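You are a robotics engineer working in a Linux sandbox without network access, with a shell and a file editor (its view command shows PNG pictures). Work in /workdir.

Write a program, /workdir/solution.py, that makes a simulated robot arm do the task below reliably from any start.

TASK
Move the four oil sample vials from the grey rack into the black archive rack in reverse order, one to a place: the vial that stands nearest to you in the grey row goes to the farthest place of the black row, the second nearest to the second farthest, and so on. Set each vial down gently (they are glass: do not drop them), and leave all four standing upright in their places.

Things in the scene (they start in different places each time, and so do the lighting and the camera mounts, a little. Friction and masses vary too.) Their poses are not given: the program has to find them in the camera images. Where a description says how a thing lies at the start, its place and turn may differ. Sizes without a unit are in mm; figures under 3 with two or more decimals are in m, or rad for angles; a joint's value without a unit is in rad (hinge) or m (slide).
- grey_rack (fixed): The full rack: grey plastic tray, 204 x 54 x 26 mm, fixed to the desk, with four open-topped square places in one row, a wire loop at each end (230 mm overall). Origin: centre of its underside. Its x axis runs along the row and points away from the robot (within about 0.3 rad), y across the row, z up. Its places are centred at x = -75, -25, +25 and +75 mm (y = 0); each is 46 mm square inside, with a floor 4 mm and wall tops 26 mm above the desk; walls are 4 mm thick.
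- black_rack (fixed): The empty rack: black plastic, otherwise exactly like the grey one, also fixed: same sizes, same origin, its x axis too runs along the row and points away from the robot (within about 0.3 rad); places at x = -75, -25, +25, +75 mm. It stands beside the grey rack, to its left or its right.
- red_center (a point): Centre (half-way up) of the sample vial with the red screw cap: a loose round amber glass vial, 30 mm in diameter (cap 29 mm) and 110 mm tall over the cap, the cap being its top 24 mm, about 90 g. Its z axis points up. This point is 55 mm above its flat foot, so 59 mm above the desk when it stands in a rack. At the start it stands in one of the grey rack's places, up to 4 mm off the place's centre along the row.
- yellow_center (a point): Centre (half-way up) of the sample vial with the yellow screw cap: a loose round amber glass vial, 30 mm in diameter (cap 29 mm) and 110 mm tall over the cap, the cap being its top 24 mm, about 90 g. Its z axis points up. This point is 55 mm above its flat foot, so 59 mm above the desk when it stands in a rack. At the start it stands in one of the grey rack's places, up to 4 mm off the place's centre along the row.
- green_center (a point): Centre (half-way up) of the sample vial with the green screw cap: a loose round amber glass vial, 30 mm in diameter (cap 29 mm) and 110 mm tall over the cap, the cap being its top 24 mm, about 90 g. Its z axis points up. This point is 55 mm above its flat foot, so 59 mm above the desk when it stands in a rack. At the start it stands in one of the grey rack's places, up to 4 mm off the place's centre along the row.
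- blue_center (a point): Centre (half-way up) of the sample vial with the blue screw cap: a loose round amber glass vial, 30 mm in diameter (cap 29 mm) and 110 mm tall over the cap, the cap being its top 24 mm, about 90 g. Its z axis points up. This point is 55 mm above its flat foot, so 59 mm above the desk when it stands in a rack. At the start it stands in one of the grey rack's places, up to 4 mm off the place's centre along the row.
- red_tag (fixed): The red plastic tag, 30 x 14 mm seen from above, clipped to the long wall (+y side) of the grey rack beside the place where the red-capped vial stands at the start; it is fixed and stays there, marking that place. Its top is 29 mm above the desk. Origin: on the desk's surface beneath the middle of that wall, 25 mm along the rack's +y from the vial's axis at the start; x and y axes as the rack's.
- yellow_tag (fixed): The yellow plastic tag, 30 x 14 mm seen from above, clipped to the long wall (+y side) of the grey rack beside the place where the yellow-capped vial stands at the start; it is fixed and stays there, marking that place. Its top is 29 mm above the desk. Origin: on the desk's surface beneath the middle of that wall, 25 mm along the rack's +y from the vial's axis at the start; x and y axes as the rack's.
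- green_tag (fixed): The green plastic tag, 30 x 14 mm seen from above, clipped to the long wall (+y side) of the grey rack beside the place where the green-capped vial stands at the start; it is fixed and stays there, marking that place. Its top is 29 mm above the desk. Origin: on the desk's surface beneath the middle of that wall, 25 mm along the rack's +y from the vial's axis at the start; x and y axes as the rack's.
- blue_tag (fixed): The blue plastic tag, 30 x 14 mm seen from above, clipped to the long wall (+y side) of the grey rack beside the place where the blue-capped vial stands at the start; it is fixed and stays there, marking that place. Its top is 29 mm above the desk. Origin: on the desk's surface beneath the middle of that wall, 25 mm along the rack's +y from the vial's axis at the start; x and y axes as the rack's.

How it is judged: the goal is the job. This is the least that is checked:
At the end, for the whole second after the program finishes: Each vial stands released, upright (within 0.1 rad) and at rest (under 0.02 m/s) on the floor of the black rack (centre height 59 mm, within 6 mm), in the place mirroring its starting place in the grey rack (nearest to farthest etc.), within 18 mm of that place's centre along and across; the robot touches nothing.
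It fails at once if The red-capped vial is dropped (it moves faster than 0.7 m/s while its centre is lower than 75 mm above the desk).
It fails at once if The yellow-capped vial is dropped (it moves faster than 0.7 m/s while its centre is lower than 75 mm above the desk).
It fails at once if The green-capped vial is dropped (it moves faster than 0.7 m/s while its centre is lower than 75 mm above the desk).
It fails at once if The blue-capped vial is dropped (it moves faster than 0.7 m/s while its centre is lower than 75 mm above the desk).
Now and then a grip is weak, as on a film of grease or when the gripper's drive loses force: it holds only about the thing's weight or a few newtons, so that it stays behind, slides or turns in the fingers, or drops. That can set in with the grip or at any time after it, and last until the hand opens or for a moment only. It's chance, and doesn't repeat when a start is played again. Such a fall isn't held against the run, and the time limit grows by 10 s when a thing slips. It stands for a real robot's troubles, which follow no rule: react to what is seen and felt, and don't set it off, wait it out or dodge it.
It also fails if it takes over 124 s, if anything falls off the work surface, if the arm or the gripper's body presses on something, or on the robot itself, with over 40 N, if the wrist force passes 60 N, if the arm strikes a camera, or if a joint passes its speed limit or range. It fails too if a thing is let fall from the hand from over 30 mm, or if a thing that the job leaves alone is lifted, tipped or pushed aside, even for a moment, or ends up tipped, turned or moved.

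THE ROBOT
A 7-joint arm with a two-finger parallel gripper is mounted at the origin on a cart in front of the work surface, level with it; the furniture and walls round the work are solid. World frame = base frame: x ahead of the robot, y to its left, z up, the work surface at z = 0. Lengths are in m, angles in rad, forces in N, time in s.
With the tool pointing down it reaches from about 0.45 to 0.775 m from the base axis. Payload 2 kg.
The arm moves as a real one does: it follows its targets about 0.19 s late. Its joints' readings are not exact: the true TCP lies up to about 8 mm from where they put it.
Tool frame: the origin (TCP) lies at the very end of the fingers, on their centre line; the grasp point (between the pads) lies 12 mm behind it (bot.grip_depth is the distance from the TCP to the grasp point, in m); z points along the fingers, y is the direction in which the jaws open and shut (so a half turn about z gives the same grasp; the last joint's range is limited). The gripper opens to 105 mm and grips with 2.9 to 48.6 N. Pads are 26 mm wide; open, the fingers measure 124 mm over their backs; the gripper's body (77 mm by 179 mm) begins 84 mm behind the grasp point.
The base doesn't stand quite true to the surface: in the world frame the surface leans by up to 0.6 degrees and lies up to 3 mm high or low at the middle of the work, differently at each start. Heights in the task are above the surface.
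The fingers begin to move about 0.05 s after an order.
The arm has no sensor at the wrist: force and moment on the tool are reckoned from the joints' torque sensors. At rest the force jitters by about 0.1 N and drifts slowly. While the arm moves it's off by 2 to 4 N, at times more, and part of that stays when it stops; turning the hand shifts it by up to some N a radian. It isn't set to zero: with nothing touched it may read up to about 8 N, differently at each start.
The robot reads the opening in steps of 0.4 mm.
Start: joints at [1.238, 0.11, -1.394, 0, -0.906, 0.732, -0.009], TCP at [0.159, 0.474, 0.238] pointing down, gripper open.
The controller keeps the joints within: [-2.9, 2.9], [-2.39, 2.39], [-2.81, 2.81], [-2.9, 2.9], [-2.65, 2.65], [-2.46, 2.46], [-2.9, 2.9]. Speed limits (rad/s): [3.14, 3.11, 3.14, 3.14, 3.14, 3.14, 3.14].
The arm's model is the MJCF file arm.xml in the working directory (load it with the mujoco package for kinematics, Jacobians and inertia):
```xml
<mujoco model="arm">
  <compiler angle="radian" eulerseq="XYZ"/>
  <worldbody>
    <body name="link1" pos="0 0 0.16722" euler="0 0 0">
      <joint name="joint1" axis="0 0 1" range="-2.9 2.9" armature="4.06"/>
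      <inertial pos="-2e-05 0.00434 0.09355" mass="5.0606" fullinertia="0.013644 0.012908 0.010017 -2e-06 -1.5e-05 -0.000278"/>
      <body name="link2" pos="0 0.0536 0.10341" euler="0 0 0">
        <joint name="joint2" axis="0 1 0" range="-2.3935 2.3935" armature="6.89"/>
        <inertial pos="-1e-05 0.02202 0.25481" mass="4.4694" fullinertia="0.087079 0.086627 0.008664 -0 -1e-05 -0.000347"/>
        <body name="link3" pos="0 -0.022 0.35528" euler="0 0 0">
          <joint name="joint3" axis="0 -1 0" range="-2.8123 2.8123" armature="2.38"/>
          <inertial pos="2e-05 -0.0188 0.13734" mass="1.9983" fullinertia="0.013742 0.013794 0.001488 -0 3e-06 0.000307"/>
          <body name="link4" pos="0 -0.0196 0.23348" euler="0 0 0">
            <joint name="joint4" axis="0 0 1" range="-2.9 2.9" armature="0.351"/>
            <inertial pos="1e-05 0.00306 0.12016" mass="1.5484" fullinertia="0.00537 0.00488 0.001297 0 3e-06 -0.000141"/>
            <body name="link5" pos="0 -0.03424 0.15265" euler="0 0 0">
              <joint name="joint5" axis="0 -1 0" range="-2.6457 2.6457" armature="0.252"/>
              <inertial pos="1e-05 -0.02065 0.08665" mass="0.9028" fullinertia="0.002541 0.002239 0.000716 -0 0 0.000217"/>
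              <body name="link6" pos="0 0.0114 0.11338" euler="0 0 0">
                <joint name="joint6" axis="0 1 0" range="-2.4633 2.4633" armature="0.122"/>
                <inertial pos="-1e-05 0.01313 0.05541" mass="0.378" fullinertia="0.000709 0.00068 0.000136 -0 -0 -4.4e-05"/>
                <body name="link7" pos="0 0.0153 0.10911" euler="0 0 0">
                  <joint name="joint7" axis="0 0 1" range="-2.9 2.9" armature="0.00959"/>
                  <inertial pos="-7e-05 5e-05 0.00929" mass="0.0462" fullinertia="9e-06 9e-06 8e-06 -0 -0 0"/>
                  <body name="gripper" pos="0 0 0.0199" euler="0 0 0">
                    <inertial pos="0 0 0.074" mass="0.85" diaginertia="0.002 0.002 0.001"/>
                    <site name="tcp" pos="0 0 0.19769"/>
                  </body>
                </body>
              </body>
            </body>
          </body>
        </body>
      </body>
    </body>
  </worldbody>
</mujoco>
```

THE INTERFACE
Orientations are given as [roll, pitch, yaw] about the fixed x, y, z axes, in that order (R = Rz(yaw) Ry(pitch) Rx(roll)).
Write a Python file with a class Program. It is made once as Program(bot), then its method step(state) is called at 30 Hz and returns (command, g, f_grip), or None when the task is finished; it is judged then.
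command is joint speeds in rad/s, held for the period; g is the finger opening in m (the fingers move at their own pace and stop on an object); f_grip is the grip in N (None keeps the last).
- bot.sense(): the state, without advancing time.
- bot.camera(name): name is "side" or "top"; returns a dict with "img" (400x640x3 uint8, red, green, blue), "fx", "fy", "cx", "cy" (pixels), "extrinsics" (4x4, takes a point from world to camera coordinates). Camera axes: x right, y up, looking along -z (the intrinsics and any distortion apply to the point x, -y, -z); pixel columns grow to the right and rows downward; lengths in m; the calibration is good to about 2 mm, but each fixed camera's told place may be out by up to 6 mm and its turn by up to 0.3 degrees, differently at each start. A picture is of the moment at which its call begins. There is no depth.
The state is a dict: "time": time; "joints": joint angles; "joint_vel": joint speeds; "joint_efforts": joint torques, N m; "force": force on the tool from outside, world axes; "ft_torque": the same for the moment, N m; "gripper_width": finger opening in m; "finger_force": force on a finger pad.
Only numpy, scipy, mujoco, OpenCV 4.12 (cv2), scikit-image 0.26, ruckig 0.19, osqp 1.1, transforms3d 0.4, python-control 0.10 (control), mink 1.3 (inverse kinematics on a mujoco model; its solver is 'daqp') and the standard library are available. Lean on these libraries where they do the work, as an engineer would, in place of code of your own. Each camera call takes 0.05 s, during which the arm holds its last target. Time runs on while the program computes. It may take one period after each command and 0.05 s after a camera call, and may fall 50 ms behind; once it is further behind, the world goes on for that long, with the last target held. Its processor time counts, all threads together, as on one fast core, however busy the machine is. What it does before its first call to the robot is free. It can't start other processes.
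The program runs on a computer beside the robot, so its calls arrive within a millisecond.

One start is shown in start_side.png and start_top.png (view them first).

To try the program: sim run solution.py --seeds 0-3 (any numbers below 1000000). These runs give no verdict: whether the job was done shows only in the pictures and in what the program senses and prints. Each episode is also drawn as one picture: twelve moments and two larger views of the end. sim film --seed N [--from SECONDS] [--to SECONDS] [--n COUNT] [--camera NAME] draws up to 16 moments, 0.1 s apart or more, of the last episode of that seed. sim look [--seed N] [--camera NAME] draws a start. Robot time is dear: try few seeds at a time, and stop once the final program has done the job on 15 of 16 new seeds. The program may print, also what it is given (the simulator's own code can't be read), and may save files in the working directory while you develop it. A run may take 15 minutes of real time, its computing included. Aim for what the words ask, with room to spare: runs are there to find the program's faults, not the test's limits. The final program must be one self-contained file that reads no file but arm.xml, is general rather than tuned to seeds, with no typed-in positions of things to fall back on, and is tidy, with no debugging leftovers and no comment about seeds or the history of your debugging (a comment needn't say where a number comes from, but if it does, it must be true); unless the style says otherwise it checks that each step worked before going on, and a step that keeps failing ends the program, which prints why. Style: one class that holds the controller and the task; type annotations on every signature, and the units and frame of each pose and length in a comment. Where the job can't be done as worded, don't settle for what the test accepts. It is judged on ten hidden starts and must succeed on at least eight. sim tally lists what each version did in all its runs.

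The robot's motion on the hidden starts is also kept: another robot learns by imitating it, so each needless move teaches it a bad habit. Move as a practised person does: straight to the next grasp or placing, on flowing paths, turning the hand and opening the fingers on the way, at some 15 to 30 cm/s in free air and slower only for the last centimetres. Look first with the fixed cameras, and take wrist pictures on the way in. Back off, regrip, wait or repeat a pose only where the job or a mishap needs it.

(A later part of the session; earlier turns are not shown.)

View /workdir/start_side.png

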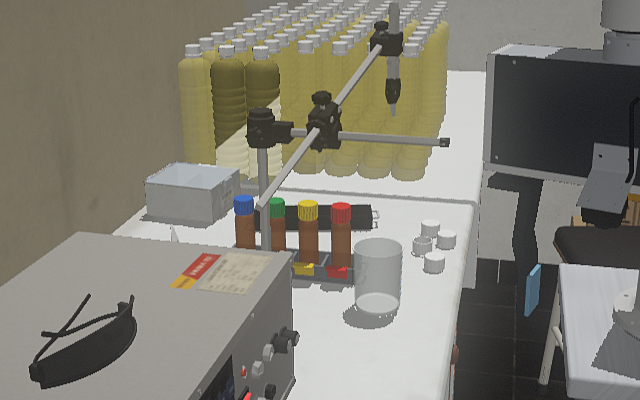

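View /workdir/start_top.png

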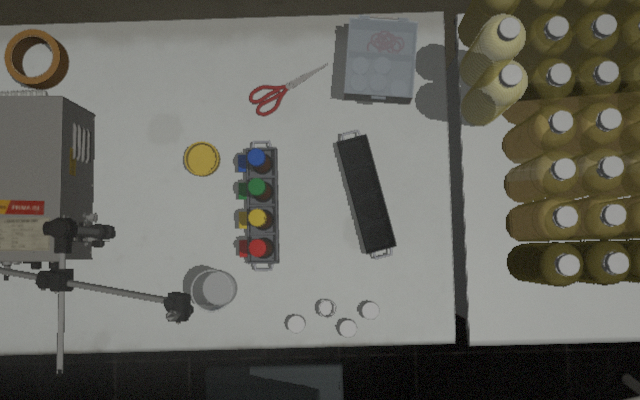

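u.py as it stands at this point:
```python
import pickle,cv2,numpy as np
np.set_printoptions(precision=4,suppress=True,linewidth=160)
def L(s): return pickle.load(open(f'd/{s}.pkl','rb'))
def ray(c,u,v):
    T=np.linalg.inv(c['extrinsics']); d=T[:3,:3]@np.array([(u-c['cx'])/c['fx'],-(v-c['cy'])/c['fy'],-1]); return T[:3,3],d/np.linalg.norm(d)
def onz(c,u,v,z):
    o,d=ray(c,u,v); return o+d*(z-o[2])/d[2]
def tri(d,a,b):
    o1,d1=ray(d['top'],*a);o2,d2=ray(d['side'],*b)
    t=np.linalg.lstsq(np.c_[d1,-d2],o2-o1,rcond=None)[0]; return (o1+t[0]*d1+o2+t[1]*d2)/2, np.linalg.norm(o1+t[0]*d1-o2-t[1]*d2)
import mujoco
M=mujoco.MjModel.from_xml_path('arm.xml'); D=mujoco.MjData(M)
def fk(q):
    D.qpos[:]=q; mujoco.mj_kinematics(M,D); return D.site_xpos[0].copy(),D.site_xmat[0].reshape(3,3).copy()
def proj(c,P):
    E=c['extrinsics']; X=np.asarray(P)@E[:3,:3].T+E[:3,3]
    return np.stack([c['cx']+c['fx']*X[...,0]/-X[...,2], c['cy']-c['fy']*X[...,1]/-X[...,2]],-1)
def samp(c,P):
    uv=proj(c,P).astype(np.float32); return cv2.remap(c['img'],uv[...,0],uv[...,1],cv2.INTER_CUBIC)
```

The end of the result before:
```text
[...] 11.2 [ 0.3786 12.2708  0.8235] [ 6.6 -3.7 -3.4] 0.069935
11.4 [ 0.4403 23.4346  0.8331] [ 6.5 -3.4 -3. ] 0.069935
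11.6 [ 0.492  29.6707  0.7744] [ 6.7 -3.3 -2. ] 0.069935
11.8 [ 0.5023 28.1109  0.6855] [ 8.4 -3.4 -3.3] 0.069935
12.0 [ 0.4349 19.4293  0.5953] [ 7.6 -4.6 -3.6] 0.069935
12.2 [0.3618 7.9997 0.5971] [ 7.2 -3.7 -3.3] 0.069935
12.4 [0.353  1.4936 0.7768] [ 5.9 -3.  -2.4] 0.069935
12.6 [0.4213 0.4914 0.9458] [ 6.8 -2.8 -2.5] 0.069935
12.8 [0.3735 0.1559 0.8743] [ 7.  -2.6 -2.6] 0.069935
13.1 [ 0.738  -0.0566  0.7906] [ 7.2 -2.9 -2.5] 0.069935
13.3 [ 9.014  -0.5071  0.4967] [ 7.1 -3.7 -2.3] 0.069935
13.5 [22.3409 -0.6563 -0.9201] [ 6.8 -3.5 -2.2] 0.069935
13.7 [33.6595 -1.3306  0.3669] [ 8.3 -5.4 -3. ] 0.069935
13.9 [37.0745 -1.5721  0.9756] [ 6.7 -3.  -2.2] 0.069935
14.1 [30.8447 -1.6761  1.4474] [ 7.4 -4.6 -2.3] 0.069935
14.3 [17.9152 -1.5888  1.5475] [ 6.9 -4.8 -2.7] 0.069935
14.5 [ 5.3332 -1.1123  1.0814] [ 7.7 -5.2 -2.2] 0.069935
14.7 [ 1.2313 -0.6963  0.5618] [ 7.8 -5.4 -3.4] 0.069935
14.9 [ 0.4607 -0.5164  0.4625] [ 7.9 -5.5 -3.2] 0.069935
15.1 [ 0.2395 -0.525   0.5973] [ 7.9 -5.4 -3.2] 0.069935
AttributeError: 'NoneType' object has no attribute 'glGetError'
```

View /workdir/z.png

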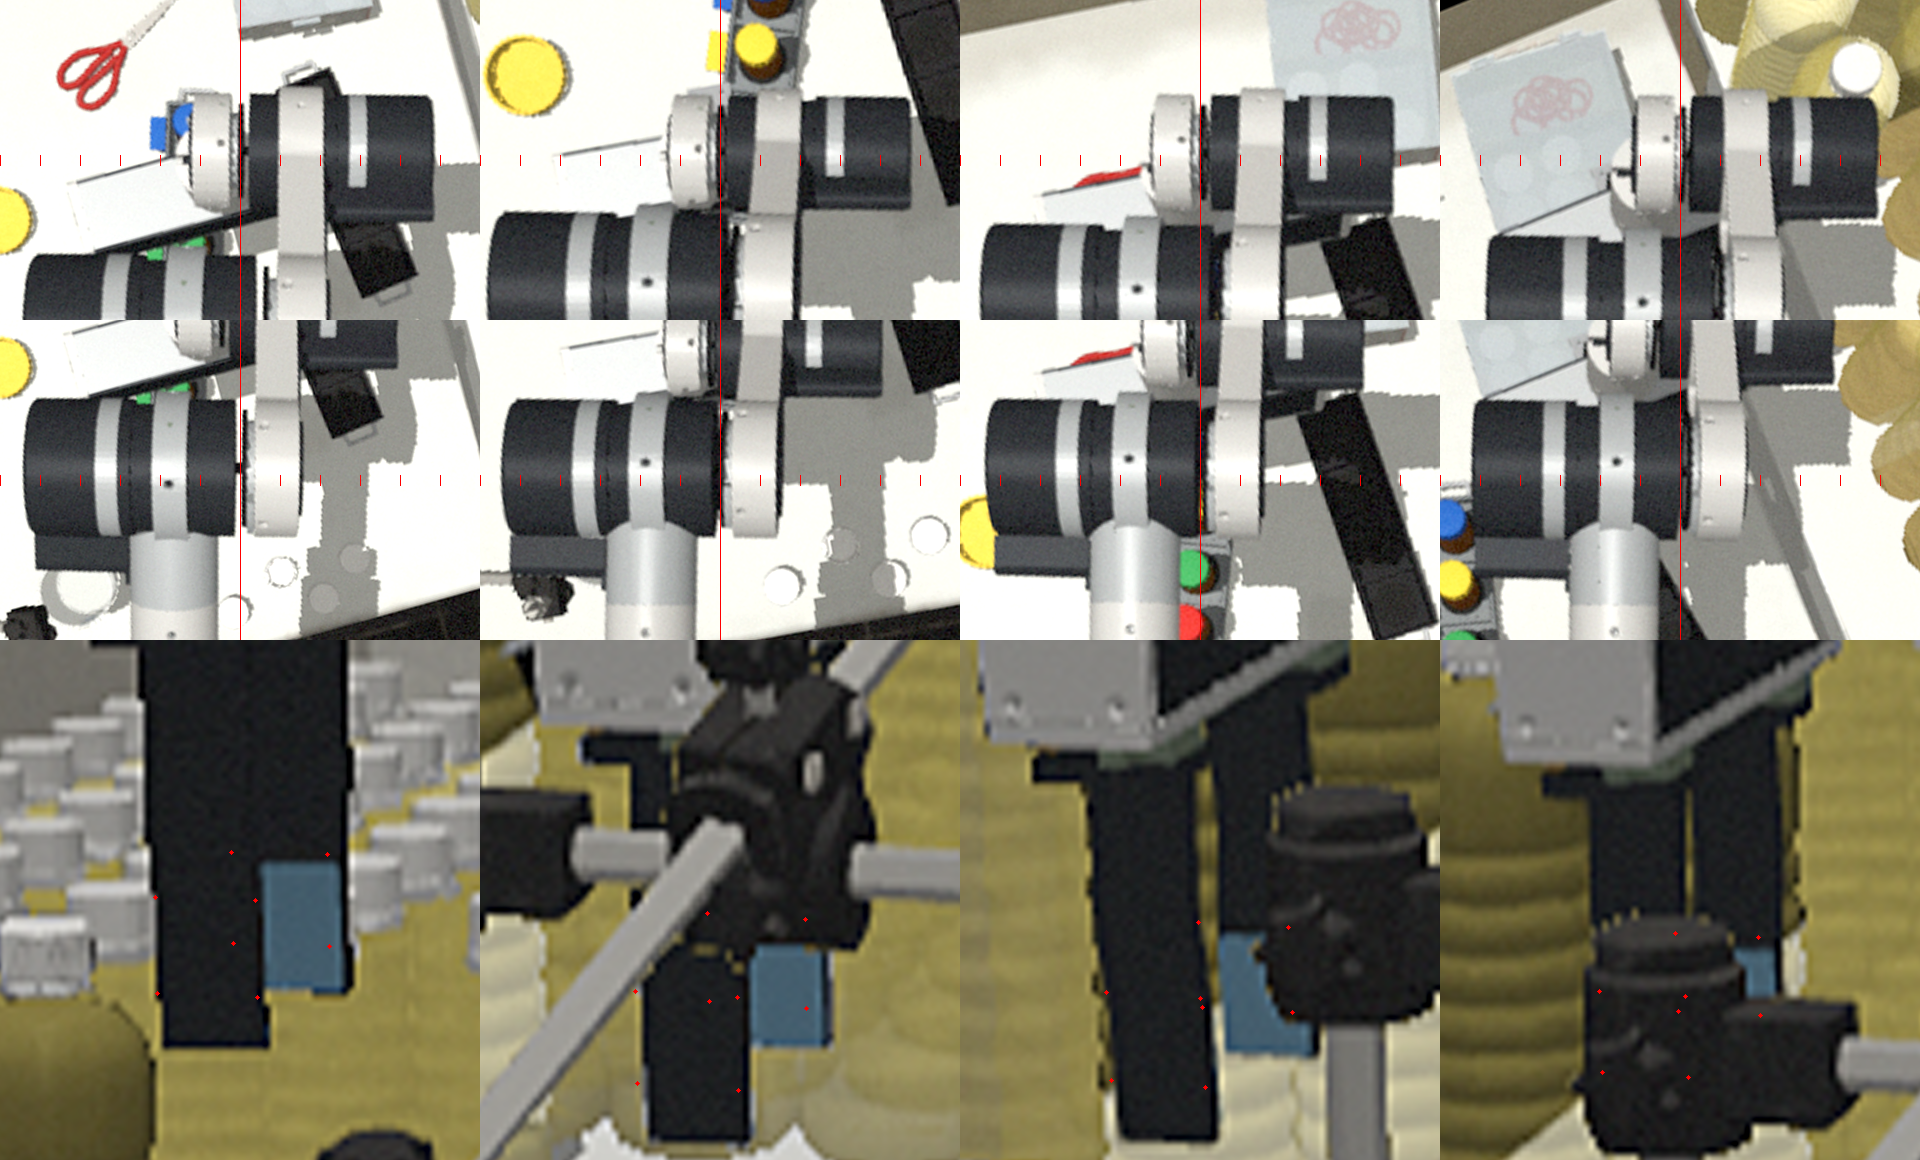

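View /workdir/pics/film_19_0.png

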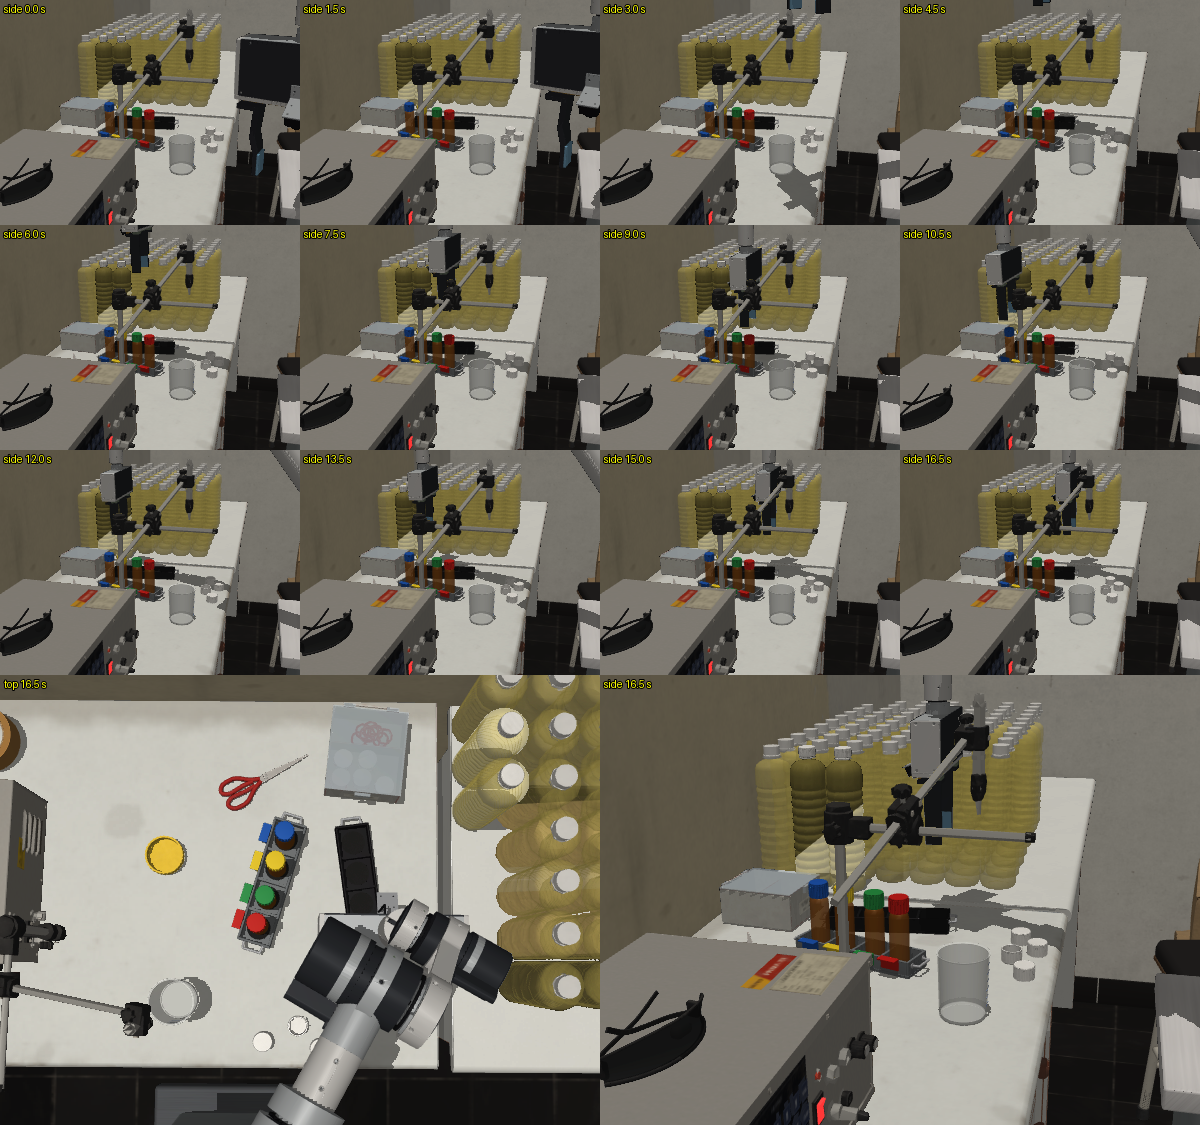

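```bash
cd /workdir; python -c "
from u import *
# colour statistics
for s in (0,4,6,7,10,11):
  for n,box in(('top',(110,290,230,450)),('side',(140,270,225,400))):
    im=L(s)[n]['img'][box[0]:box[1],box[2]:box[3]]; h=cv2.cvtColor(cv2.GaussianBlur(im.astype('f4')/255,(0,0),.8),cv2.COLOR_RGB2HSV).reshape(-1,3)
    h=h[(h[:,1]>.25)&(h[:,2]>.12)]; H=(h[:,0]+20)%360-20
    print(s,n,' '.join('%d:%d(%.2f,%.2f)'%(a,k.sum(),np.median(h[k,1]),np.median(h[k,2])) for a in range(-20,340,5) if (k:=(H>=a)&(H<a+5)).sum()>60))
d=L(0)
X,Y=np.meshgrid(np.arange(.9,.25,-.001),np.arange(.1,-.6,-.001),indexing='ij')
o=[]
for z in (0,.2):
  im=samp(d['top'],np.dstack([X,Y,X*0+z])).copy()
  for k in range(0,700,100): cv2.line(im,(k,0),(k,650),(255,0,0)); cv2.line(im,(0,k),(700,k),(255,0,0))
  o.append(im)
a=np.hstack(o)
b=np.hstack([cv2.resize(L(s)['side']['img'][0:330,465:640],(350,660),interpolation=cv2.INTER_CUBIC) for s in (1,3,5,8)])
cv2.imwrite('z.png',np.vstack([a,b])[:,:,::-1])
"
```

View /workdir/z.png

```text
0 top 0:528(0.75,0.55) 5:85(0.36,0.46) 20:72(0.71,0.16) 25:120(0.75,0.15) 50:425(0.71,0.64) 130:373(0.59,0.44) 215:437(0.74,0.50)
0 side 0:563(0.84,0.54) 25:1880(0.73,0.37) 30:741(0.68,0.41) 45:522(0.30,0.58) 50:3631(0.42,0.60) 135:300(0.70,0.41) 210:91(0.80,0.71) 215:354(0.80,0.48)
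4 top 0:781(0.69,0.56) 20:65(0.81,0.14) 25:62(0.82,0.14) 55:115(0.54,0.51) 60:314(0.67,0.63) 130:159(0.59,0.54) 135:239(0.59,0.55) 210:384(0.67,0.62)
4 side 0:427(0.68,0.47) 5:63(0.64,0.49) 20:1503(0.50,0.35) 25:783(0.53,0.40) 45:3224(0.40,0.54) 50:338(0.47,0.56) 125:278(0.47,0.36) 130:161(0.59,0.59) 215:203(0.65,0.66) 220:311(0.53,0.41)
6 top 0:422(0.61,0.54) 55:367(0.53,0.55) 130:302(0.48,0.51) 135:80(0.49,0.51) 215:337(0.57,0.54) 220:66(0.43,0.41)
6 side 0:505(0.88,0.52) 20:77(0.59,0.27) 25:2485(0.78,0.37) 45:1646(0.34,0.57) 50:900(0.40,0.59) 135:90(0.65,0.41) 215:399(0.83,0.46)
7 top 0:443(0.71,0.55) 55:309(0.64,0.53) 60:131(0.65,0.56) 135:380(0.60,0.49) 215:421(0.72,0.54)
7 side 0:412(0.70,0.41) 5:84(0.65,0.42) 20:204(0.43,0.31) 25:2299(0.46,0.37) 30:86(0.43,0.40) 45:1023(0.41,0.46) 50:2277(0.41,0.47) 125:79(0.51,0.32) 130:126(0.54,0.32) 135:182(0.64,0.35) 215:129(0.69,0.74) 220:232(0.51,0.37) 225:149(0.46,0.37)
10 top 0:414(0.62,0.55) 5:100(0.38,0.47) 20:62(0.33,0.24) 45:187(0.34,0.38) 50:298(0.59,0.63) 55:80(0.59,0.66) 125:218(0.43,0.44) 130:96(0.46,0.44) 215:317(0.52,0.55) 220:66(0.40,0.42)
10 side 5:229(0.62,0.56) 10:122(0.57,0.55) 25:2564(0.42,0.46) 30:202(0.35,0.46) 45:4002(0.41,0.64) 50:101(0.67,0.84) 105:105(0.35,0.44) 110:93(0.37,0.46) 220:283(0.38,0.51) 225:143(0.30,0.49)
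11 top 0:703(0.72,0.47) 5:92(0.34,0.36) 50:442(0.74,0.64) 135:366(0.64,0.44) 215:441(0.77,0.54)
11 side 0:168(0.58,0.61) 5:247(0.69,0.64) 10:76(0.63,0.52) 20:343(0.47,0.47) 25:2295(0.58,0.52) 30:166(0.35,0.37) 45:1106(0.34,0.67) 50:2279(0.43,0.73) 120:120(0.44,0.50) 125:179(0.49,0.56) 215:65(0.53,0.73) 220:336(0.56,0.67)
```

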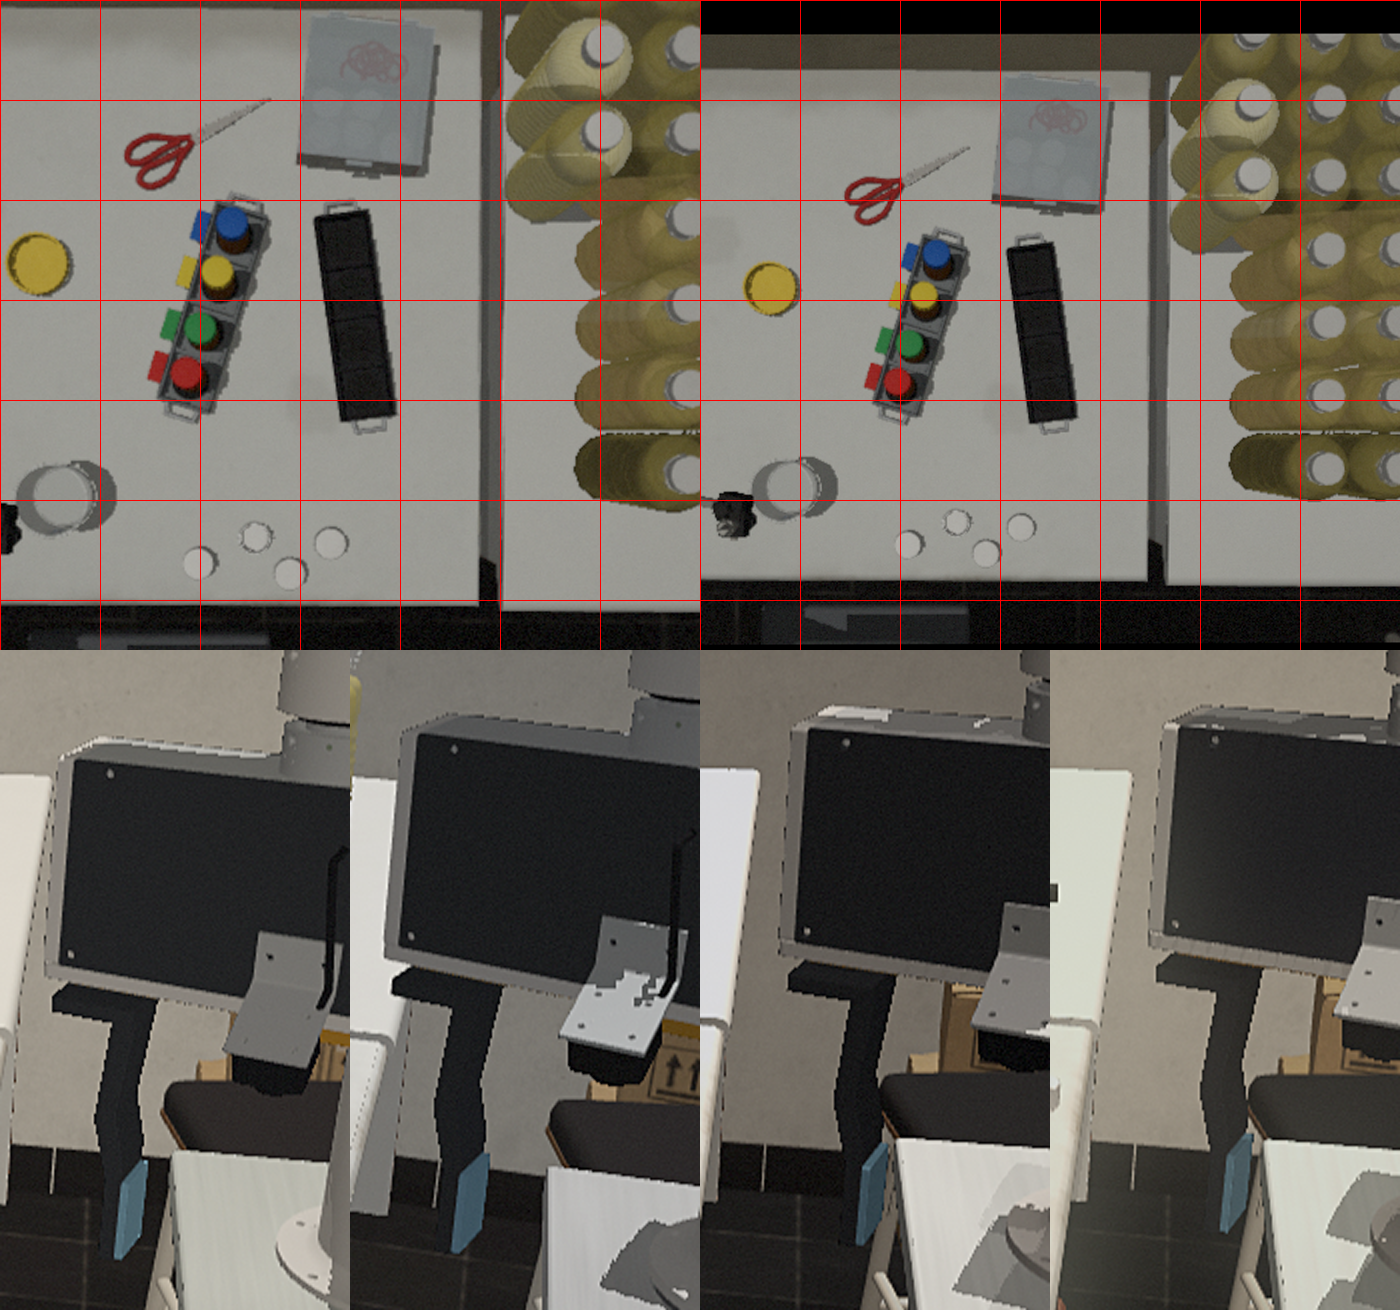

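```bash
cd /workdir; cat > p1.py <<'E'
from u import *
import time
HUE={'red':3,'yellow':54,'green':128,'blue':217}
def mask(img,h0,w=14):
    h=cv2.cvtColor(cv2.GaussianBlur(img,(0,0),.6).astype('f4')/255,cv2.COLOR_RGB2HSV)
    return ((abs((h[...,0]-h0+180)%360-180)<w)&(h[...,1]>.3)&(h[...,2]>.2)).astype('f4')
for s in range(16):
    d=L(s); c=d['top']; out=[]
    r=.0145*c['fx']/1.27
    y,x=np.mgrid[-14:15,-14:15]; rr=np.hypot(x,y); k=(rr<r)/np.sum(rr<r)-((rr>r+1.5)&(rr<r+4.5))/np.sum((rr>r+1.5)&(rr<r+4.5))
    P=[]
    for n,h in HUE.items():
        m=mask(c['img'],h); R=cv2.filter2D(m,-1,k); R=cv2.GaussianBlur(R,(0,0),1); v,u=np.unravel_index(R.argmax(),R.shape); sc=R.max()
        R2=R.copy(); cv2.circle(R2,(int(u),int(v)),14,0,-1)
        P.append(onz(c,u,v,.102)); out.append('%.2f/%.2f'%(sc,R2.max()))
    P=np.array(P); P=P[np.argsort(P[:,0])]
    g=cv2.GaussianBlur(c['img'].max(2),(0,0),1)
    m=(g<.5*np.median(g[100:300,150:440])).astype('u1'); n,l,st,ce=cv2.connectedComponentsWithStats(cv2.morphologyEx(m,cv2.MORPH_OPEN,np.ones((9,9),'u1')))
    for i in range(1,n):
        (u,v),wh,a=cv2.minAreaRect(np.argwhere(l==i)[:,::-1].astype('f4'))
        if 100<max(wh)<135 and 25<min(wh)<45: out.append((onz(c,u,v,.02)[:2].round(3),np.round(wh),round(a)))
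    print(s,P[0,:2],P[3,:2],*out)
d=L(1); c=d['side']; t,R=fk(d['state']['joints'])
def onplane(u,v,ax,val):
    o,r=ray(c,u,v); o=R.T@(o-t); r=R.T@r; return o+r*(val-o[ax])/r[ax]
for n,(u,v) in dict(pad=(122,1258),padtop=(146,1160),bodyBL=(55,972),bodyTL=(70,760),fingerback=(97,1115),fbase=(53,1008)).items(): print(n,onplane(465+u/2,(v-650)/2,0,-.013 if 'body' not in n else -.022))
for n,(u,v) in dict(cambot=(270,1092),plate=(270,1060),platetop=(298,938),bend=(293,990)).items(): print(n,onplane(465+u/2,(v-650)/2,1,0.0))
E
python p1.py
```

```text
0 [ 0.5228 -0.0929] [ 0.662  -0.1334] 0.88/0.70 0.88/0.49 0.88/0.41 0.89/0.39 (array([ 0.582, -0.254]), array([117.,  32.]), 82)
1 [ 0.507  -0.2401] [ 0.6538 -0.2006] 0.93/0.66 0.93/0.59 0.93/0.53 0.93/0.56 (array([ 0.581, -0.094]), array([ 32., 117.]), 2)
2 [ 0.4461 -0.122 ] [ 0.5923 -0.1595] 0.91/0.69 0.91/0.43 0.91/0.38 0.90/0.37 (array([ 0.511, -0.299]), array([ 32., 115.]), 13)
3 [ 0.4457 -0.3162] [ 0.602  -0.3093] 0.93/0.69 0.93/0.57 0.92/0.53 0.93/0.54 (array([ 0.523, -0.136]), array([ 30., 116.]), 11)
4 [ 0.5163 -0.1306] [ 0.6631 -0.1696] 0.91/0.68 0.92/0.49 0.92/0.42 0.92/0.43 (array([ 0.573, -0.238]), array([ 31., 116.]), 9)
5 [ 0.4456 -0.189 ] [ 0.5889 -0.2088] 0.94/0.68 0.93/0.49 0.93/0.46 0.93/0.48 (array([ 0.549, -0.095]), array([ 31., 114.]), 15)
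6 [ 0.4494 -0.075 ] [ 0.6023 -0.0858] 0.85/0.66 0.82/0.58 0.83/0.38 0.84/0.42 (array([ 0.543, -0.236]), array([ 29., 114.]), 7)
7 [ 0.4609 -0.1939] [ 0.6077 -0.2176] 0.93/0.67 0.94/0.54 0.94/0.52 0.93/0.53 (array([ 0.572, -0.071]), array([118.,  31.]), 78)
8 [ 0.4471 -0.1694] [ 0.5924 -0.1436] 0.92/0.67 0.94/0.48 0.92/0.47 0.93/0.48 (array([ 0.556, -0.294]), array([ 31., 115.]), 2)
9 [ 0.5044 -0.2803] [ 0.6551 -0.2548] 0.92/0.66 0.93/0.56 0.92/0.51 0.93/0.53 (array([ 0.584, -0.094]), array([115.,  30.]), 76)
10 [ 0.4843 -0.0973] [ 0.6314 -0.1296] 0.88/0.66 0.89/0.44 0.85/0.37 0.88/0.36 (array([ 0.524, -0.277]), array([114.,  31.]), 76)
11 [ 0.443  -0.1809] [ 0.5835 -0.2222] 0.94/0.66 0.92/0.57 0.94/0.47 0.93/0.51 (array([ 0.539, -0.316]), array([ 33., 118.]), 13)
12 [ 0.5103 -0.2019] [ 0.6581 -0.2306] 0.93/0.67 0.93/0.55 0.92/0.48 0.92/0.51 (array([ 0.583, -0.032]), array([ 31., 114.]), 15)
13 [ 0.4688 -0.1762] [ 0.6165 -0.1989] 0.94/0.65 0.94/0.48 0.92/0.45 0.92/0.48 (array([ 0.566, -0.067]), array([ 31., 116.]), 16)
14 [ 0.5168 -0.1943] [ 0.6663 -0.16  ] 0.93/0.65 0.92/0.57 0.93/0.53 0.94/0.54 (array([ 0.577, -0.03 ]), array([117.,  32.]), 82)
15 [ 0.5011 -0.129 ] [ 0.6453 -0.1689] 0.92/0.68 0.91/0.58 0.89/0.37 0.91/0.40 (array([ 0.571, -0.283]), array([ 31., 116.]), 5)
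pad [-0.013  -0.0528 -0.0015]
padtop [-0.013  -0.0478 -0.0447]
bodyBL [-0.022  -0.086  -0.1149]
bodyTL [-0.022  -0.0871 -0.193 ]
fingerback [-0.013  -0.068  -0.0584]
fbase [-0.013  -0.0887 -0.0975]
cambot [-0.051   0.     -0.0975]
plate [-0.0583  0.     -0.1114]
platetop [-0.0407  0.     -0.1478]
bend [-0.0367 -0.     -0.1288]
```

```bash
cd /workdir; cat > p2.py <<'E'
from u import *
from scipy.signal import find_peaks
from scipy.ndimage import gaussian_filter1d as G
log,p=pickle.load(open('ex1.pkl','rb'))
def edges(x,prof,th):
    g=G(prof,2,order=1); k,_=find_peaks(abs(g),height=th); return ' '.join('%s%.1f'%('+|' if g[i]>0 else '-|',x[i]*1e3) for i in k)
for b,r,ys in (('link6',.029,(-.09,-.066)),('link5',.034,(.078,.1))):
  for x in p[1:]:
    c=x['top']; fk(x['state']['joints']); o=D.body(b).xpos; ay=D.body(b).xmat.reshape(3,3)[:,1]
    cam=np.linalg.inv(c['extrinsics'])[:3,3]; up=cam-o; up-=ay*(up@ay); up/=np.linalg.norm(up); fw=np.cross(ay,up)
    y=np.arange(-.12,.12,.00025); a=np.linspace(-.1,.5,9)
    P=o+y[None,:,None]*ay+r*(np.cos(a)[:,None,None]*up+np.sin(a)[:,None,None]*fw)
    print(b,'ax ',edges(y,samp(c,P).mean((0,2)),2.5))
    t=np.arange(-.06,.06,.00025); P=o+np.linspace(*ys,9)[:,None,None]*ay+t[None,:,None]*fw
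    print(b,'      rad',edges(t,samp(c,P).mean((0,2)),2))
E
python p2.py
```

```text
link6 ax  +|-115.0 -|-94.2 +|-61.7 -|-53.2 +|-40.7 -|-19.2 +|-5.0 -|-2.7 +|0.5 -|2.8 +|4.8 -|22.5 +|24.3 -|28.8 -|30.8 +|33.5 +|42.8
link6       rad -|-31.2 +|32.3
link6 ax  +|-104.7 +|-102.5 +|-100.7 -|-94.5 +|-61.7 -|-53.2 +|-40.5 -|-18.7 -|-2.0 +|0.3 -|2.8 +|4.8 -|22.3 +|24.3
link6       rad -|-24.7 +|31.5
link6 ax  -|-95.5 +|-63.0 -|-54.5 +|-41.7 -|-20.0 -|-6.0 +|-1.0 -|1.5 +|3.5 -|21.0 +|23.0
link6       rad +|-31.5 +|-28.7 -|-26.5 +|31.3
link6 ax  -|-94.5 +|-62.2 -|-53.7 +|-41.5 -|-20.0 -|-5.2 +|-3.2 -|-1.5 +|0.5 -|2.8 +|4.5 -|22.3 +|25.0
link6       rad +|-31.2 -|-28.5 +|30.5 +|33.5 -|55.8
link6 ax  -|-92.2 +|-60.7 -|-52.0 +|-40.5 -|-18.2 -|-3.2 +|2.8 +|6.3 -|24.0 -|27.0 +|29.3 -|40.3 -|48.0 +|50.3 -|53.5 -|58.5 +|92.3 +|95.8 +|97.0 +|100.5
link6       rad -|-26.0 +|30.0
link5 ax  +|-114.7 -|-83.0 -|-61.5 -|-30.5 +|-28.7 -|-7.7 -|-3.5 +|-1.2 -|1.5 +|25.3 -|41.8 +|58.5 -|69.0 +|103.0
link5       rad -|-45.0 -|-28.0 +|41.0
link5 ax  -|-105.2 -|-81.2 -|-32.5 +|-28.7 -|-7.7 -|-4.2 +|2.3 +|25.3 -|42.0 +|58.3 -|69.0 +|102.8
link5       rad -|-58.2 +|-48.5 +|-43.5 -|-27.7 +|40.5
link5 ax  -|-97.2 -|-92.5 -|-90.2 -|-87.7 +|-58.5 +|-56.5 +|-54.5 -|-32.5 +|-30.0 -|-8.7 -|-5.2 +|1.0 +|24.3 -|40.8 +|57.0 -|67.5 +|101.5
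link5       rad -|-47.5 +|-43.0 -|-27.5 +|40.0
link5 ax  +|-89.7 -|-79.0 -|-52.7 -|-30.7 +|-29.0 -|-8.2 +|-6.2 -|-3.5 +|-1.0 -|0.5 +|24.3 -|40.8 +|57.8 -|68.3 +|102.3
link5       rad -|-48.7 +|-44.2 -|-28.5 +|39.3
link5 ax  +|-27.7 -|-6.5 +|-4.5 -|-1.7 +|1.0 -|3.0 +|25.5 -|42.0 +|59.0 -|69.8 +|104.0
link5       rad -|-48.7 +|-44.7 -|-28.7 +|39.3 -|50.8 -|53.8
```

```bash
cd /workdir; cat > solution.py <<'E'
from __future__ import annotations

from collections import deque
from typing import Any, Callable, Generator, Iterator, Sequence

import cv2
import mujoco
import numpy as np
from scipy.ndimage import map_coordinates
from scipy.optimize import minimize
from scipy.spatial.transform import Rotation

Array = np.ndarray
Picture = dict[str, Any]
RATE = 30.0
UP = np.array([0.0, 0.0, 1.0])
CAP_HUES = {"red": 3.0, "yellow": 54.0, "green": 128.0, "blue": 217.0}
VIAL_RADIUS, VIAL_LENGTH, CAP_LENGTH = 0.015, 0.110, 0.024
RACK_HALF = (0.102, 0.027)
RACK_FLOOR, RACK_TOP = 0.004, 0.026
PLACES = (-0.075, -0.025, 0.025, 0.075)
CAP_HEIGHT = RACK_FLOOR + VIAL_LENGTH - CAP_LENGTH / 2
GRIP_HEIGHT = 0.058
HOVER = 0.142
CARRY_LIFT = 0.046
OVERPASS = 0.47
OPENING = 0.056
GRIP_FORCE = 20.0
HOUSINGS = (
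    ("link5", 0.0341, ((0.0258, 1), (0.0426, -1), (0.0589, 1), (0.0696, -1)), (0.046, 0.098)),
    ("link6", 0.0270, ((-0.0612, 1), (-0.0527, -1), (-0.0401, 1), (-0.0184, -1)), (-0.090, -0.045)),
)


class Program:
    def __init__(self, bot: Any) -> None:
        self.bot = bot
        self.model = mujoco.MjModel.from_xml_path("arm.xml")
        self.data = mujoco.MjData(self.model)
        self.kernel = np.hanning(12)[1:-1] / np.hanning(12).sum()
        self.state = bot.sense()
        self.target = np.array(self.state["joints"])
        self.lead = self.hand_pose(self.target)
        self.trail = deque([self.lead] * len(self.kernel), maxlen=len(self.kernel))
        self.offset = np.zeros(5)
        self.opening = self.state["gripper_width"]
        self.script = self.run()

    def step(self, state):
        self.state = state
        if next(self.script, True):
            return None
        self.trail.append(self.lead)
        joints = self.solve_joints(self.kernel @ np.array(self.trail), self.target)
        speeds = (joints - self.target) * RATE
        speeds /= max(1.0, np.abs(speeds).max() / 2.0)
        self.target = self.target + speeds / RATE
        return speeds, self.opening, GRIP_FORCE

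    def tcp(self, joints):
        self.data.qpos[:] = joints
        mujoco.mj_kinematics(self.model, self.data)
        return self.data.site_xpos[0].copy(), self.data.site_xmat[0].reshape(3, 3).copy()

    def hand_pose(self, joints):
        position, axes = self.tcp(joints)
        return np.r_[position, np.arctan2(-axes[0, 1], axes[1, 1]), np.arctan2(axes[2, 0], -axes[2, 2])]

    @staticmethod
    def hand_axes(pose):
        return Rotation.from_euler("ZY", [pose[3], pose[4] + np.pi]).as_matrix()

    def solve_joints(self, pose, joints, rounds=3):
        goal = self.hand_axes(pose)
        jacobian = np.zeros((6, 7))
        wrist = np.interp(np.hypot(*pose[:2]), (0.48, 0.75), (0.45, 0.95))
        joints = joints.copy()
        for _ in range(rounds):
            position, axes = self.tcp(joints)
            mujoco.mj_comPos(self.model, self.data)
            mujoco.mj_jacSite(self.model, self.data, jacobian[:3], jacobian[3:], 0)
            error = np.r_[pose[:3] - position, Rotation.from_matrix(goal @ axes.T).as_rotvec()]
            posture = np.zeros(7)
            posture[5] = 0.04 * (wrist - joints[5])
            inverse = jacobian.T @ np.linalg.inv(jacobian @ jacobian.T + 1e-5 * np.eye(6))
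            joints += posture + inverse @ (error - jacobian @ posture)
        return joints

    def hand(self):
        return self.hand_pose(self.state["joints"]) - self.offset

    def move(self, poses, speed, until=None):
        path = np.vstack([self.lead, np.atleast_2d(poses) + self.offset])
        steps = np.diff(path, axis=0)
        times = np.maximum(np.linalg.norm(steps[:, :3], axis=1) / speed, np.abs(steps[:, 3:]).max(axis=1) / 1.0)
        times = np.r_[0.0, np.cumsum(times + 1e-9)]
        ticks = max(1, round(times[-1] * RATE))
        for time in np.linspace(0, times[-1], ticks + 1)[1:]:
            if until and until():
                self.halt()
                return False
            self.lead = np.array([np.interp(time, times, column) for column in path.T])
            yield
        return True

    def halt(self):
        self.lead = self.hand_pose(self.state["joints"])
        self.trail.extend([self.lead] * len(self.kernel))

    def wait(self, done, seconds):
        for _ in range(round(seconds * RATE)):
            if done():
                return True
            yield
        return done()

    def arrived(self, within=0.003):
        return np.linalg.norm((self.hand() + self.offset - self.lead)[:3]) < within

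    @staticmethod
    def bezier(points, count=24):
        t = np.linspace(0, 1, count)[:, None]
        return np.hstack([(1 - t) ** 3, 3 * t * (1 - t) ** 2, 3 * t * t * (1 - t), t ** 3]) @ np.asarray(points)

    # vision
    @staticmethod
    def project(picture, points):
        local = points @ picture["extrinsics"][:3, :3].T + picture["extrinsics"][:3, 3]
        return np.stack([picture["cx"] - picture["fx"] * local[..., 0] / local[..., 2],
                         picture["cy"] + picture["fy"] * local[..., 1] / local[..., 2]], axis=-1)

    @staticmethod
    def eye(picture):
        return np.linalg.inv(picture["extrinsics"])[:3, 3]

    def unproject(self, picture, pixel, height):
        ray = picture["extrinsics"][:3, :3].T @ [(pixel[0] - picture["cx"]) / picture["fx"],
                                                 (picture["cy"] - pixel[1]) / picture["fy"], -1.0]
        eye = self.eye(picture)
        return eye + ray * (height - eye[2]) / ray[2]

    def sample(self, picture, layer, points):
        pixels = self.project(picture, points)
        return map_coordinates(layer, [pixels[..., 1], pixels[..., 0]], order=1, mode="nearest")

    @staticmethod
    def hue_mask(picture, hue, spread=14.0):
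        hsv = cv2.cvtColor(cv2.GaussianBlur(picture["img"], (0, 0), 0.6).astype(np.float32) / 255, cv2.COLOR_RGB2HSV)
        return ((np.abs((hsv[..., 0] - hue + 180) % 360 - 180) < spread)
                & (hsv[..., 1] > 0.3) & (hsv[..., 2] > 0.2)).astype(np.float32)

    @staticmethod
    def log_grey(picture):
        return np.log(cv2.GaussianBlur(picture["img"].astype(np.float32).mean(axis=2), (0, 0), 0.7) + 20.0)

    def find_cap(self, top, colour):
        mask = self.hue_mask(top, CAP_HUES[colour])
        radius = VIAL_RADIUS * top["fx"] / (self.eye(top)[2] - CAP_HEIGHT)
        distance = np.hypot(*np.mgrid[-15:16, -15:16])
        disc, ring = distance < radius, np.abs(distance - radius - 3) < 1.5
        match = cv2.filter2D(mask, -1, disc / disc.sum() - ring / ring.sum())
        _, best, _, peak = cv2.minMaxLoc(cv2.GaussianBlur(match, (0, 0), 1.0))
        if best < 0.6:
            return None
        rows, columns = np.nonzero(mask)
        near = np.hypot(columns - peak[0], rows - peak[1]) < radius + 2
        return self.unproject(top, (columns[near].mean(), rows[near].mean()), CAP_HEIGHT)

    def find_black_rack(self, top, near):
        grey = cv2.GaussianBlur(top["img"].max(axis=2), (0, 0), 1.0)
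        u, v = self.project(top, near).astype(int)
        desk = np.percentile(grey[max(v - 90, 0):v + 90, max(u - 120, 0):u + 120], 60)
        found = []
        for share in (0.3, 0.4, 0.5, 0.6):
            dark = cv2.morphologyEx((grey < share * desk).astype(np.uint8), cv2.MORPH_OPEN, np.ones((7, 7), np.uint8))
            for contour in cv2.findContours(dark, cv2.RETR_EXTERNAL, cv2.CHAIN_APPROX_SIMPLE)[0]:
                box = cv2.minAreaRect(contour)
                corners = np.array([self.unproject(top, p, RACK_TOP) for p in cv2.boxPoints(box)])
                short, long = sorted(np.diff(corners[:3], axis=0), key=np.linalg.norm)
                misfit = abs(np.linalg.norm(long) - 2 * RACK_HALF[0]) + abs(np.linalg.norm(short) - 2 * RACK_HALF[1])
                centre = corners.mean(axis=0)
                if misfit < 0.03 and 0.05 < np.linalg.norm((centre - near)[:2]) < 0.4:
                    found.append((misfit, centre[0], centre[1], np.arctan(long[1] / long[0])))
        if not found:
            return None
        layer, eye = self.log_grey(top), self.eye(top)
        a, b = RACK_HALF
        outline = np.array([(x, s * b, 0, s) for s in (-1, 1) for x in np.linspace(-0.95 * a, 0.95 * a, 40)]
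                           + [(s * a, y, s, 0) for s in (-1, 1) for y in np.linspace(-0.9 * b, 0.9 * b, 20)])

        def cost(rack):
            turn = Rotation.from_euler("z", rack[2] * 10).as_matrix()[:, :2]
            points, normals = outline[:, :2] @ turn.T + [*rack[:2], 0], outline[:, 2:] @ turn.T
            points[:, 2] = np.where(((eye - points) * normals).sum(axis=1) > 0, 0.0, RACK_TOP)
            return -np.mean(self.sample(top, layer, points + 0.0015 * normals)
                            - self.sample(top, layer, points - 0.0015 * normals))
        start = np.array(min(found)[1:]) * [1, 1, 0.1]
        fit = minimize(cost, start, method="Nelder-Mead", options={
            "initial_simplex": start + np.vstack([np.zeros(3), 0.0015 * np.eye(3)]), "xatol": 1e-4, "fatol": 1e-3})
        return fit.x * [1, 1, 10]

    def wrist_shift(self, top, joints):
        self.tcp(joints)
        layer, eye = self.log_grey(top), self.eye(top)
        rings, flanks = [], []
        for name, radius, edges, span in HOUSINGS:
            origin, axis = self.data.body(name).xpos, self.data.body(name).xmat[1::3]
            ahead = np.cross(axis, eye - origin)
            ahead /= np.linalg.norm(ahead)
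            facing = np.cross(ahead, axis)
            rings += [(origin + y * axis + radius * (np.cos(a) * facing + np.sin(a) * ahead), sign * axis)
                      for y, sign in edges for a in np.linspace(-0.1, 0.5, 4)]
            flanks += [(origin + y * axis + radius * ahead, ahead) for y in np.linspace(*span, 16)]
        shift, contrast = np.zeros(3), []
        steps = np.arange(-0.024, 0.0241, 0.00025)
        for edges, direction in ((rings, axis), (flanks, ahead), (rings, axis)):
            points, normals = np.array(edges).transpose(1, 0, 2)
            direction = direction * [1, 1, 0]
            moved = points + shift + steps[:, None, None] * direction
            score = (self.sample(top, layer, moved + 0.001 * normals)
                     - self.sample(top, layer, moved - 0.001 * normals)).mean(axis=1)
            shift += steps[score.argmax()] * direction
            contrast.append(score.max())
        self.dbg = contrast
        return shift if min(contrast[1:]) > 0.15 else None

    def carry_path(self, start, end, others):
        line = end - start
        length, bearing = np.linalg.norm(line[:2]), np.arctan2(line[1], line[0])
        arms = [r * length * np.array([np.cos(bearing + a), np.sin(bearing + a)])
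                for a in np.linspace(-1.4, 1.4, 11) for r in (0.33, 0.6)]
        controls = np.array([[start[:2], start[:2] + a, end[:2] - b, end[:2]] for a in arms for b in arms])
        curves = self.bezier(controls)
        poses = np.linspace(start, end, curves.shape[1])
        gaps = others[:, :2] - curves[:, :, None]
        cos, sin = np.cos(poses[:, 3:4]), np.sin(poses[:, 3:4])
        room = np.hypot(np.maximum(np.abs(gaps[..., 0] * cos + gaps[..., 1] * sin) - 0.016, 0),
                        np.maximum(np.abs(gaps[..., 1] * cos - gaps[..., 0] * sin) - 0.031, 0)) - VIAL_RADIUS
        needed = np.minimum(np.minimum(room[0, 0], room[0, -1]) - 0.002, 0.016)
        clear = (room >= needed).all(axis=(1, 2))
        if not clear.any():
            return None
        effort = (np.linalg.norm(np.diff(curves, axis=1), axis=2).sum(axis=1)
                  + 2 * np.linalg.norm(np.diff(curves, 2, axis=1), axis=2).sum(axis=1))
        poses[:, :2] = curves[np.where(clear, effort, np.inf).argmin()]
        return poses

    def run(self):
        top = self.bot.camera("top")
        caps = {c: self.find_cap(top, c) for c in CAP_HUES}
        order = sorted(caps, key=lambda c: caps[c][0])
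        row = caps[order[-1]] - caps[order[0]]
        rack = self.find_black_rack(top, np.mean(list(caps.values()), axis=0))
        head = lambda yaw: np.clip(-0.25, yaw - 0.25, yaw + 0.25)
        self.caps = dict(caps); self.goals = {}
        for i, c in enumerate(order):
            grasp = np.r_[caps[c][:2], GRIP_HEIGHT, head(np.arctan2(row[1], row[0])), 0]
            goal = np.r_[rack[:2] + PLACES[3 - i] * np.array([np.cos(rack[2]), np.sin(rack[2])]), GRIP_HEIGHT, head(rack[2]), 0]
            self.goals[c] = goal
            z = np.array([0, 0, 1.0, 0, 0])
            hover = grasp + z * (HOVER - GRIP_HEIGHT)
            self.opening = OPENING
            self.phase = 'approach'
            if i == 0:
                here = self.hand()
                mid = (np.r_[np.mean(list(caps.values()), axis=0)[:2]] + rack[:2]) / 2
                a = here.copy(); b = hover + z * 0.04
                c1 = np.r_[a[:2] + 0.15 * (mid - a[:2]), 0.58, a[3] * .8 + .2 * b[3], 0]
                c2 = np.r_[mid + [0.0, -0.02], 0.62, b[3], 0]
                yield from self.move(self.bezier([a, c1, c2, b], 60), 0.30)
                yield from self.move(hover, 0.15)
                top = self.bot.camera("top")
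                shift = self.wrist_shift(top, self.state["joints"])
                print("shift", shift, self.dbg)
                self.offset[:3] = -shift
                yield from self.move(hover - z * 0.01, 0.08)
            else:
                yield from self.move(hover, 0.25)
            yield from self.move(grasp + z * 0.04, 0.13)
            yield from self.move(grasp, 0.13)
            yield from self.wait(lambda: self.arrived(0.004), 1.0)
            self.phase = 'close'
            self.opening = 0.0
            yield from self.wait(lambda: self.state["finger_force"] > 0.6 * GRIP_FORCE, 1.0)
            self.phase = 'closed'
            yield
            self.phase = 'carry'
            path = self.carry_path(grasp + z * CARRY_LIFT, goal + z * CARRY_LIFT, np.array([p for k, p in caps.items() if k != c]))
            yield from self.move(path[0], 0.13)
            yield from self.move(path, 0.18)
            self.phase = 'lower'
            yield from self.move(goal + z * 0.007, 0.08)
            recent = deque(maxlen=8)
            def touched():
                recent.append(self.state["force"][2])
                return len(recent) > 4 and recent[-1] - np.median(recent) > 3.0
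            self.phase = 'touch'
            free = yield from self.move(goal - z * 0.012, 0.02, touched)
            print(c, "touch", not free, (self.hand() - goal) * 1e3, self.state["gripper_width"])
            self.phase = 'open'
            self.opening = OPENING
            yield from self.wait(lambda: self.state["gripper_width"] > 0.042, 1.0)
            caps[c] = np.r_[goal[:2], CAP_HEIGHT]
            self.phase = 'rise'
            yield from self.move(goal + z * (HOVER - GRIP_HEIGHT), 0.2)
        yield from self.wait(self.arrived, 1.0)
E
cat > tail0.py <<'E'

import pickle, os, time
Base=Program
class Bot:
    def __init__(s,b): s.b=b; s.pics=[]; s.grip_depth=b.grip_depth
    def sense(s): return s.b.sense()
    def camera(s,n):
        st=s.b.sense(); c=s.b.camera(n); s.pics.append((n,dict(st),c)); return c
class Program(Base):
    def __init__(s,bot):
        np.set_printoptions(precision=3,suppress=True,linewidth=160)
        s.log=[]; s.phase=''; super().__init__(Bot(bot))
    def run(s):
        for x in super().run():
            if s.phase=='closed': s.bot.camera('side'); s.bot.camera('top')
            yield x
        s.phase='dev'
        h=s.hand(); yield from s.move([[h[0],h[1],.16,h[3],0],[.46,-.2,.16,-.3,0],[.33,-.2,.2,-.5,0]],.25); yield from s.wait(s.arrived,1)
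        top=s.bot.camera('top'); s.bot.camera('side')
        for c,g in s.goals.items():
            p=s.find_cap(top,c); print(c,None if p is None else (p[:2]-g[:2])*1e3)
    def step(s,st):
        r=super().step(st); s.log.append((dict(st),s.target.copy(),s.phase,s.opening))
        if r is None:
            os.makedirs('logs',exist_ok=True); n='logs/%d.pkl'%(time.time()*1000%1e9); print(n)
            pickle.dump(dict(log=s.log,pics=s.bot.pics,offset=s.offset,caps=s.caps,goals=s.goals),open(n,'wb'))
        return r
E
cat > t1.py <<'E'
from u import *
import solution as S, time
class B:
    def __init__(s,d): s.d=d
    def sense(s): return s.d['state']
log,p=pickle.load(open('ex1.pkl','rb'))
P=S.Program(B(L(0)))
for x in p[1:]: print(P.wrist_shift(x['top'],x['state']['joints'])*1e3,np.round(P.dbg,2))
for s in range(16):
    top=L(s)['top']; t=time.process_time(); caps={c:P.find_cap(top,c) for c in S.CAP_HUES}; C=np.array(sorted(caps.values(),key=lambda p:p[0])); rack=P.find_black_rack(top,C.mean(0)); t=time.process_time()-t
    u=np.linalg.svd(C-C.mean(0))[2]
    # approach clearance
    a=P.hand(); b=np.r_[C[0,:2],.182,-.1,0]; mid=(C.mean(0)[:2]+rack[:2])/2
    path=P.bezier([a,np.r_[a[:2] + 0.15 * (mid - a[:2]), 0.58, a[3] * .8 + .2 * b[3], 0],np.r_[mid + [0.0, -0.02], 0.62, b[3], 0],b],80)
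    obs=np.vstack([np.linspace([.395,.033,.27],[.395,.033,.41],20),np.linspace([.395,.033,.363],[.44,.3,.27],30),np.linspace([.304,.216,.295],[.52,.216,.3],30),[[.433,.217,.335]]])
    m=1
    for x in path:
        l=(obs-x[:3])@P.hand_axes(x)
        for c,h in (([0,0,-.05],[.013,.05,.05]),([-.018,0,-.146],[.04,.09,.05])): m=min(m,np.linalg.norm(np.maximum(abs(l-c)-h,0),axis=1).min())
    print(s,rack,((C-C.mean(0))@u[1]*1e3).round(1),round(t,3),'clear',round(m,3),path[:,2].max().round(3))
E
python t1.py
```

```text
[ 5.067 -2.177  0.   ] [0.73 0.52 0.74]
[ 5.0258 -1.6765  0.    ] [0.64 0.63 0.65]
[ 4.6895 -2.7419  0.    ] [0.64 0.54 0.65]
[ 3.2332 -2.9703  0.    ] [0.62 0.45 0.63]
[ 3.2725 -1.7992  0.    ] [0.58 0.46 0.61]
0 [ 0.5823 -0.2537  0.1356] [ 0.  -0.1  0.1 -0.1] 0.108 clear 0.078 0.503
1 [ 0.5808 -0.0939 -0.0579] [ 0.1 -0.1 -0.1  0.1] 0.104 clear 0.076 0.503
2 [ 0.5114 -0.2987 -0.2685] [ 0.1 -0.1 -0.1  0.1] 0.102 clear 0.064 0.503
3 [ 0.5231 -0.136  -0.2034] [ 0.1 -0.2  0.1  0. ] 0.103 clear 0.082 0.503
4 [ 0.5731 -0.2382 -0.201 ] [ 0. -0. -0.  0.] 0.093 clear 0.076 0.503
5 [ 0.5493 -0.0947 -0.2766] [ 0.  -0.  -0.1  0.1] 0.09 clear 0.058 0.503
6 [ 0.543  -0.2359 -0.0998] [ 0. -0.  0.  0.] 0.104 clear 0.044 0.503
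7 [ 0.5719 -0.0709  0.1949] [ 0. -0.  0. -0.] 0.099 clear 0.061 0.503
8 [ 0.5562 -0.2945 -0.0777] [ 0.1 -0.2  0.1 -0. ] 0.096 clear 0.072 0.503
9 [ 0.5839 -0.0938  0.2483] [ 0.1 -0.1 -0.1  0.1] 0.097 clear 0.079 0.503
10 [ 0.5245 -0.2776  0.2059] [ 0.1 -0.  -0.2  0.2] 0.092 clear 0.061 0.503
11 [ 0.5395 -0.317  -0.2226] [-0.  -0.   0.1 -0. ] 0.093 clear 0.078 0.503
12 [ 0.5833 -0.0313 -0.2337] [-0.  -0.   0.1 -0. ] 0.093 clear 0.075 0.503
13 [ 0.5661 -0.0667 -0.3005] [ 0.1 -0.2  0.   0. ] 0.095 clear 0.059 0.503
14 [ 0.5776 -0.0301  0.1335] [ 0.  -0.  -0.1  0. ] 0.106 clear 0.077 0.503
15 [ 0.5705 -0.2834 -0.0918] [ 0.1 -0.1  0.1 -0. ] 0.105 clear 0.073 0.503
```

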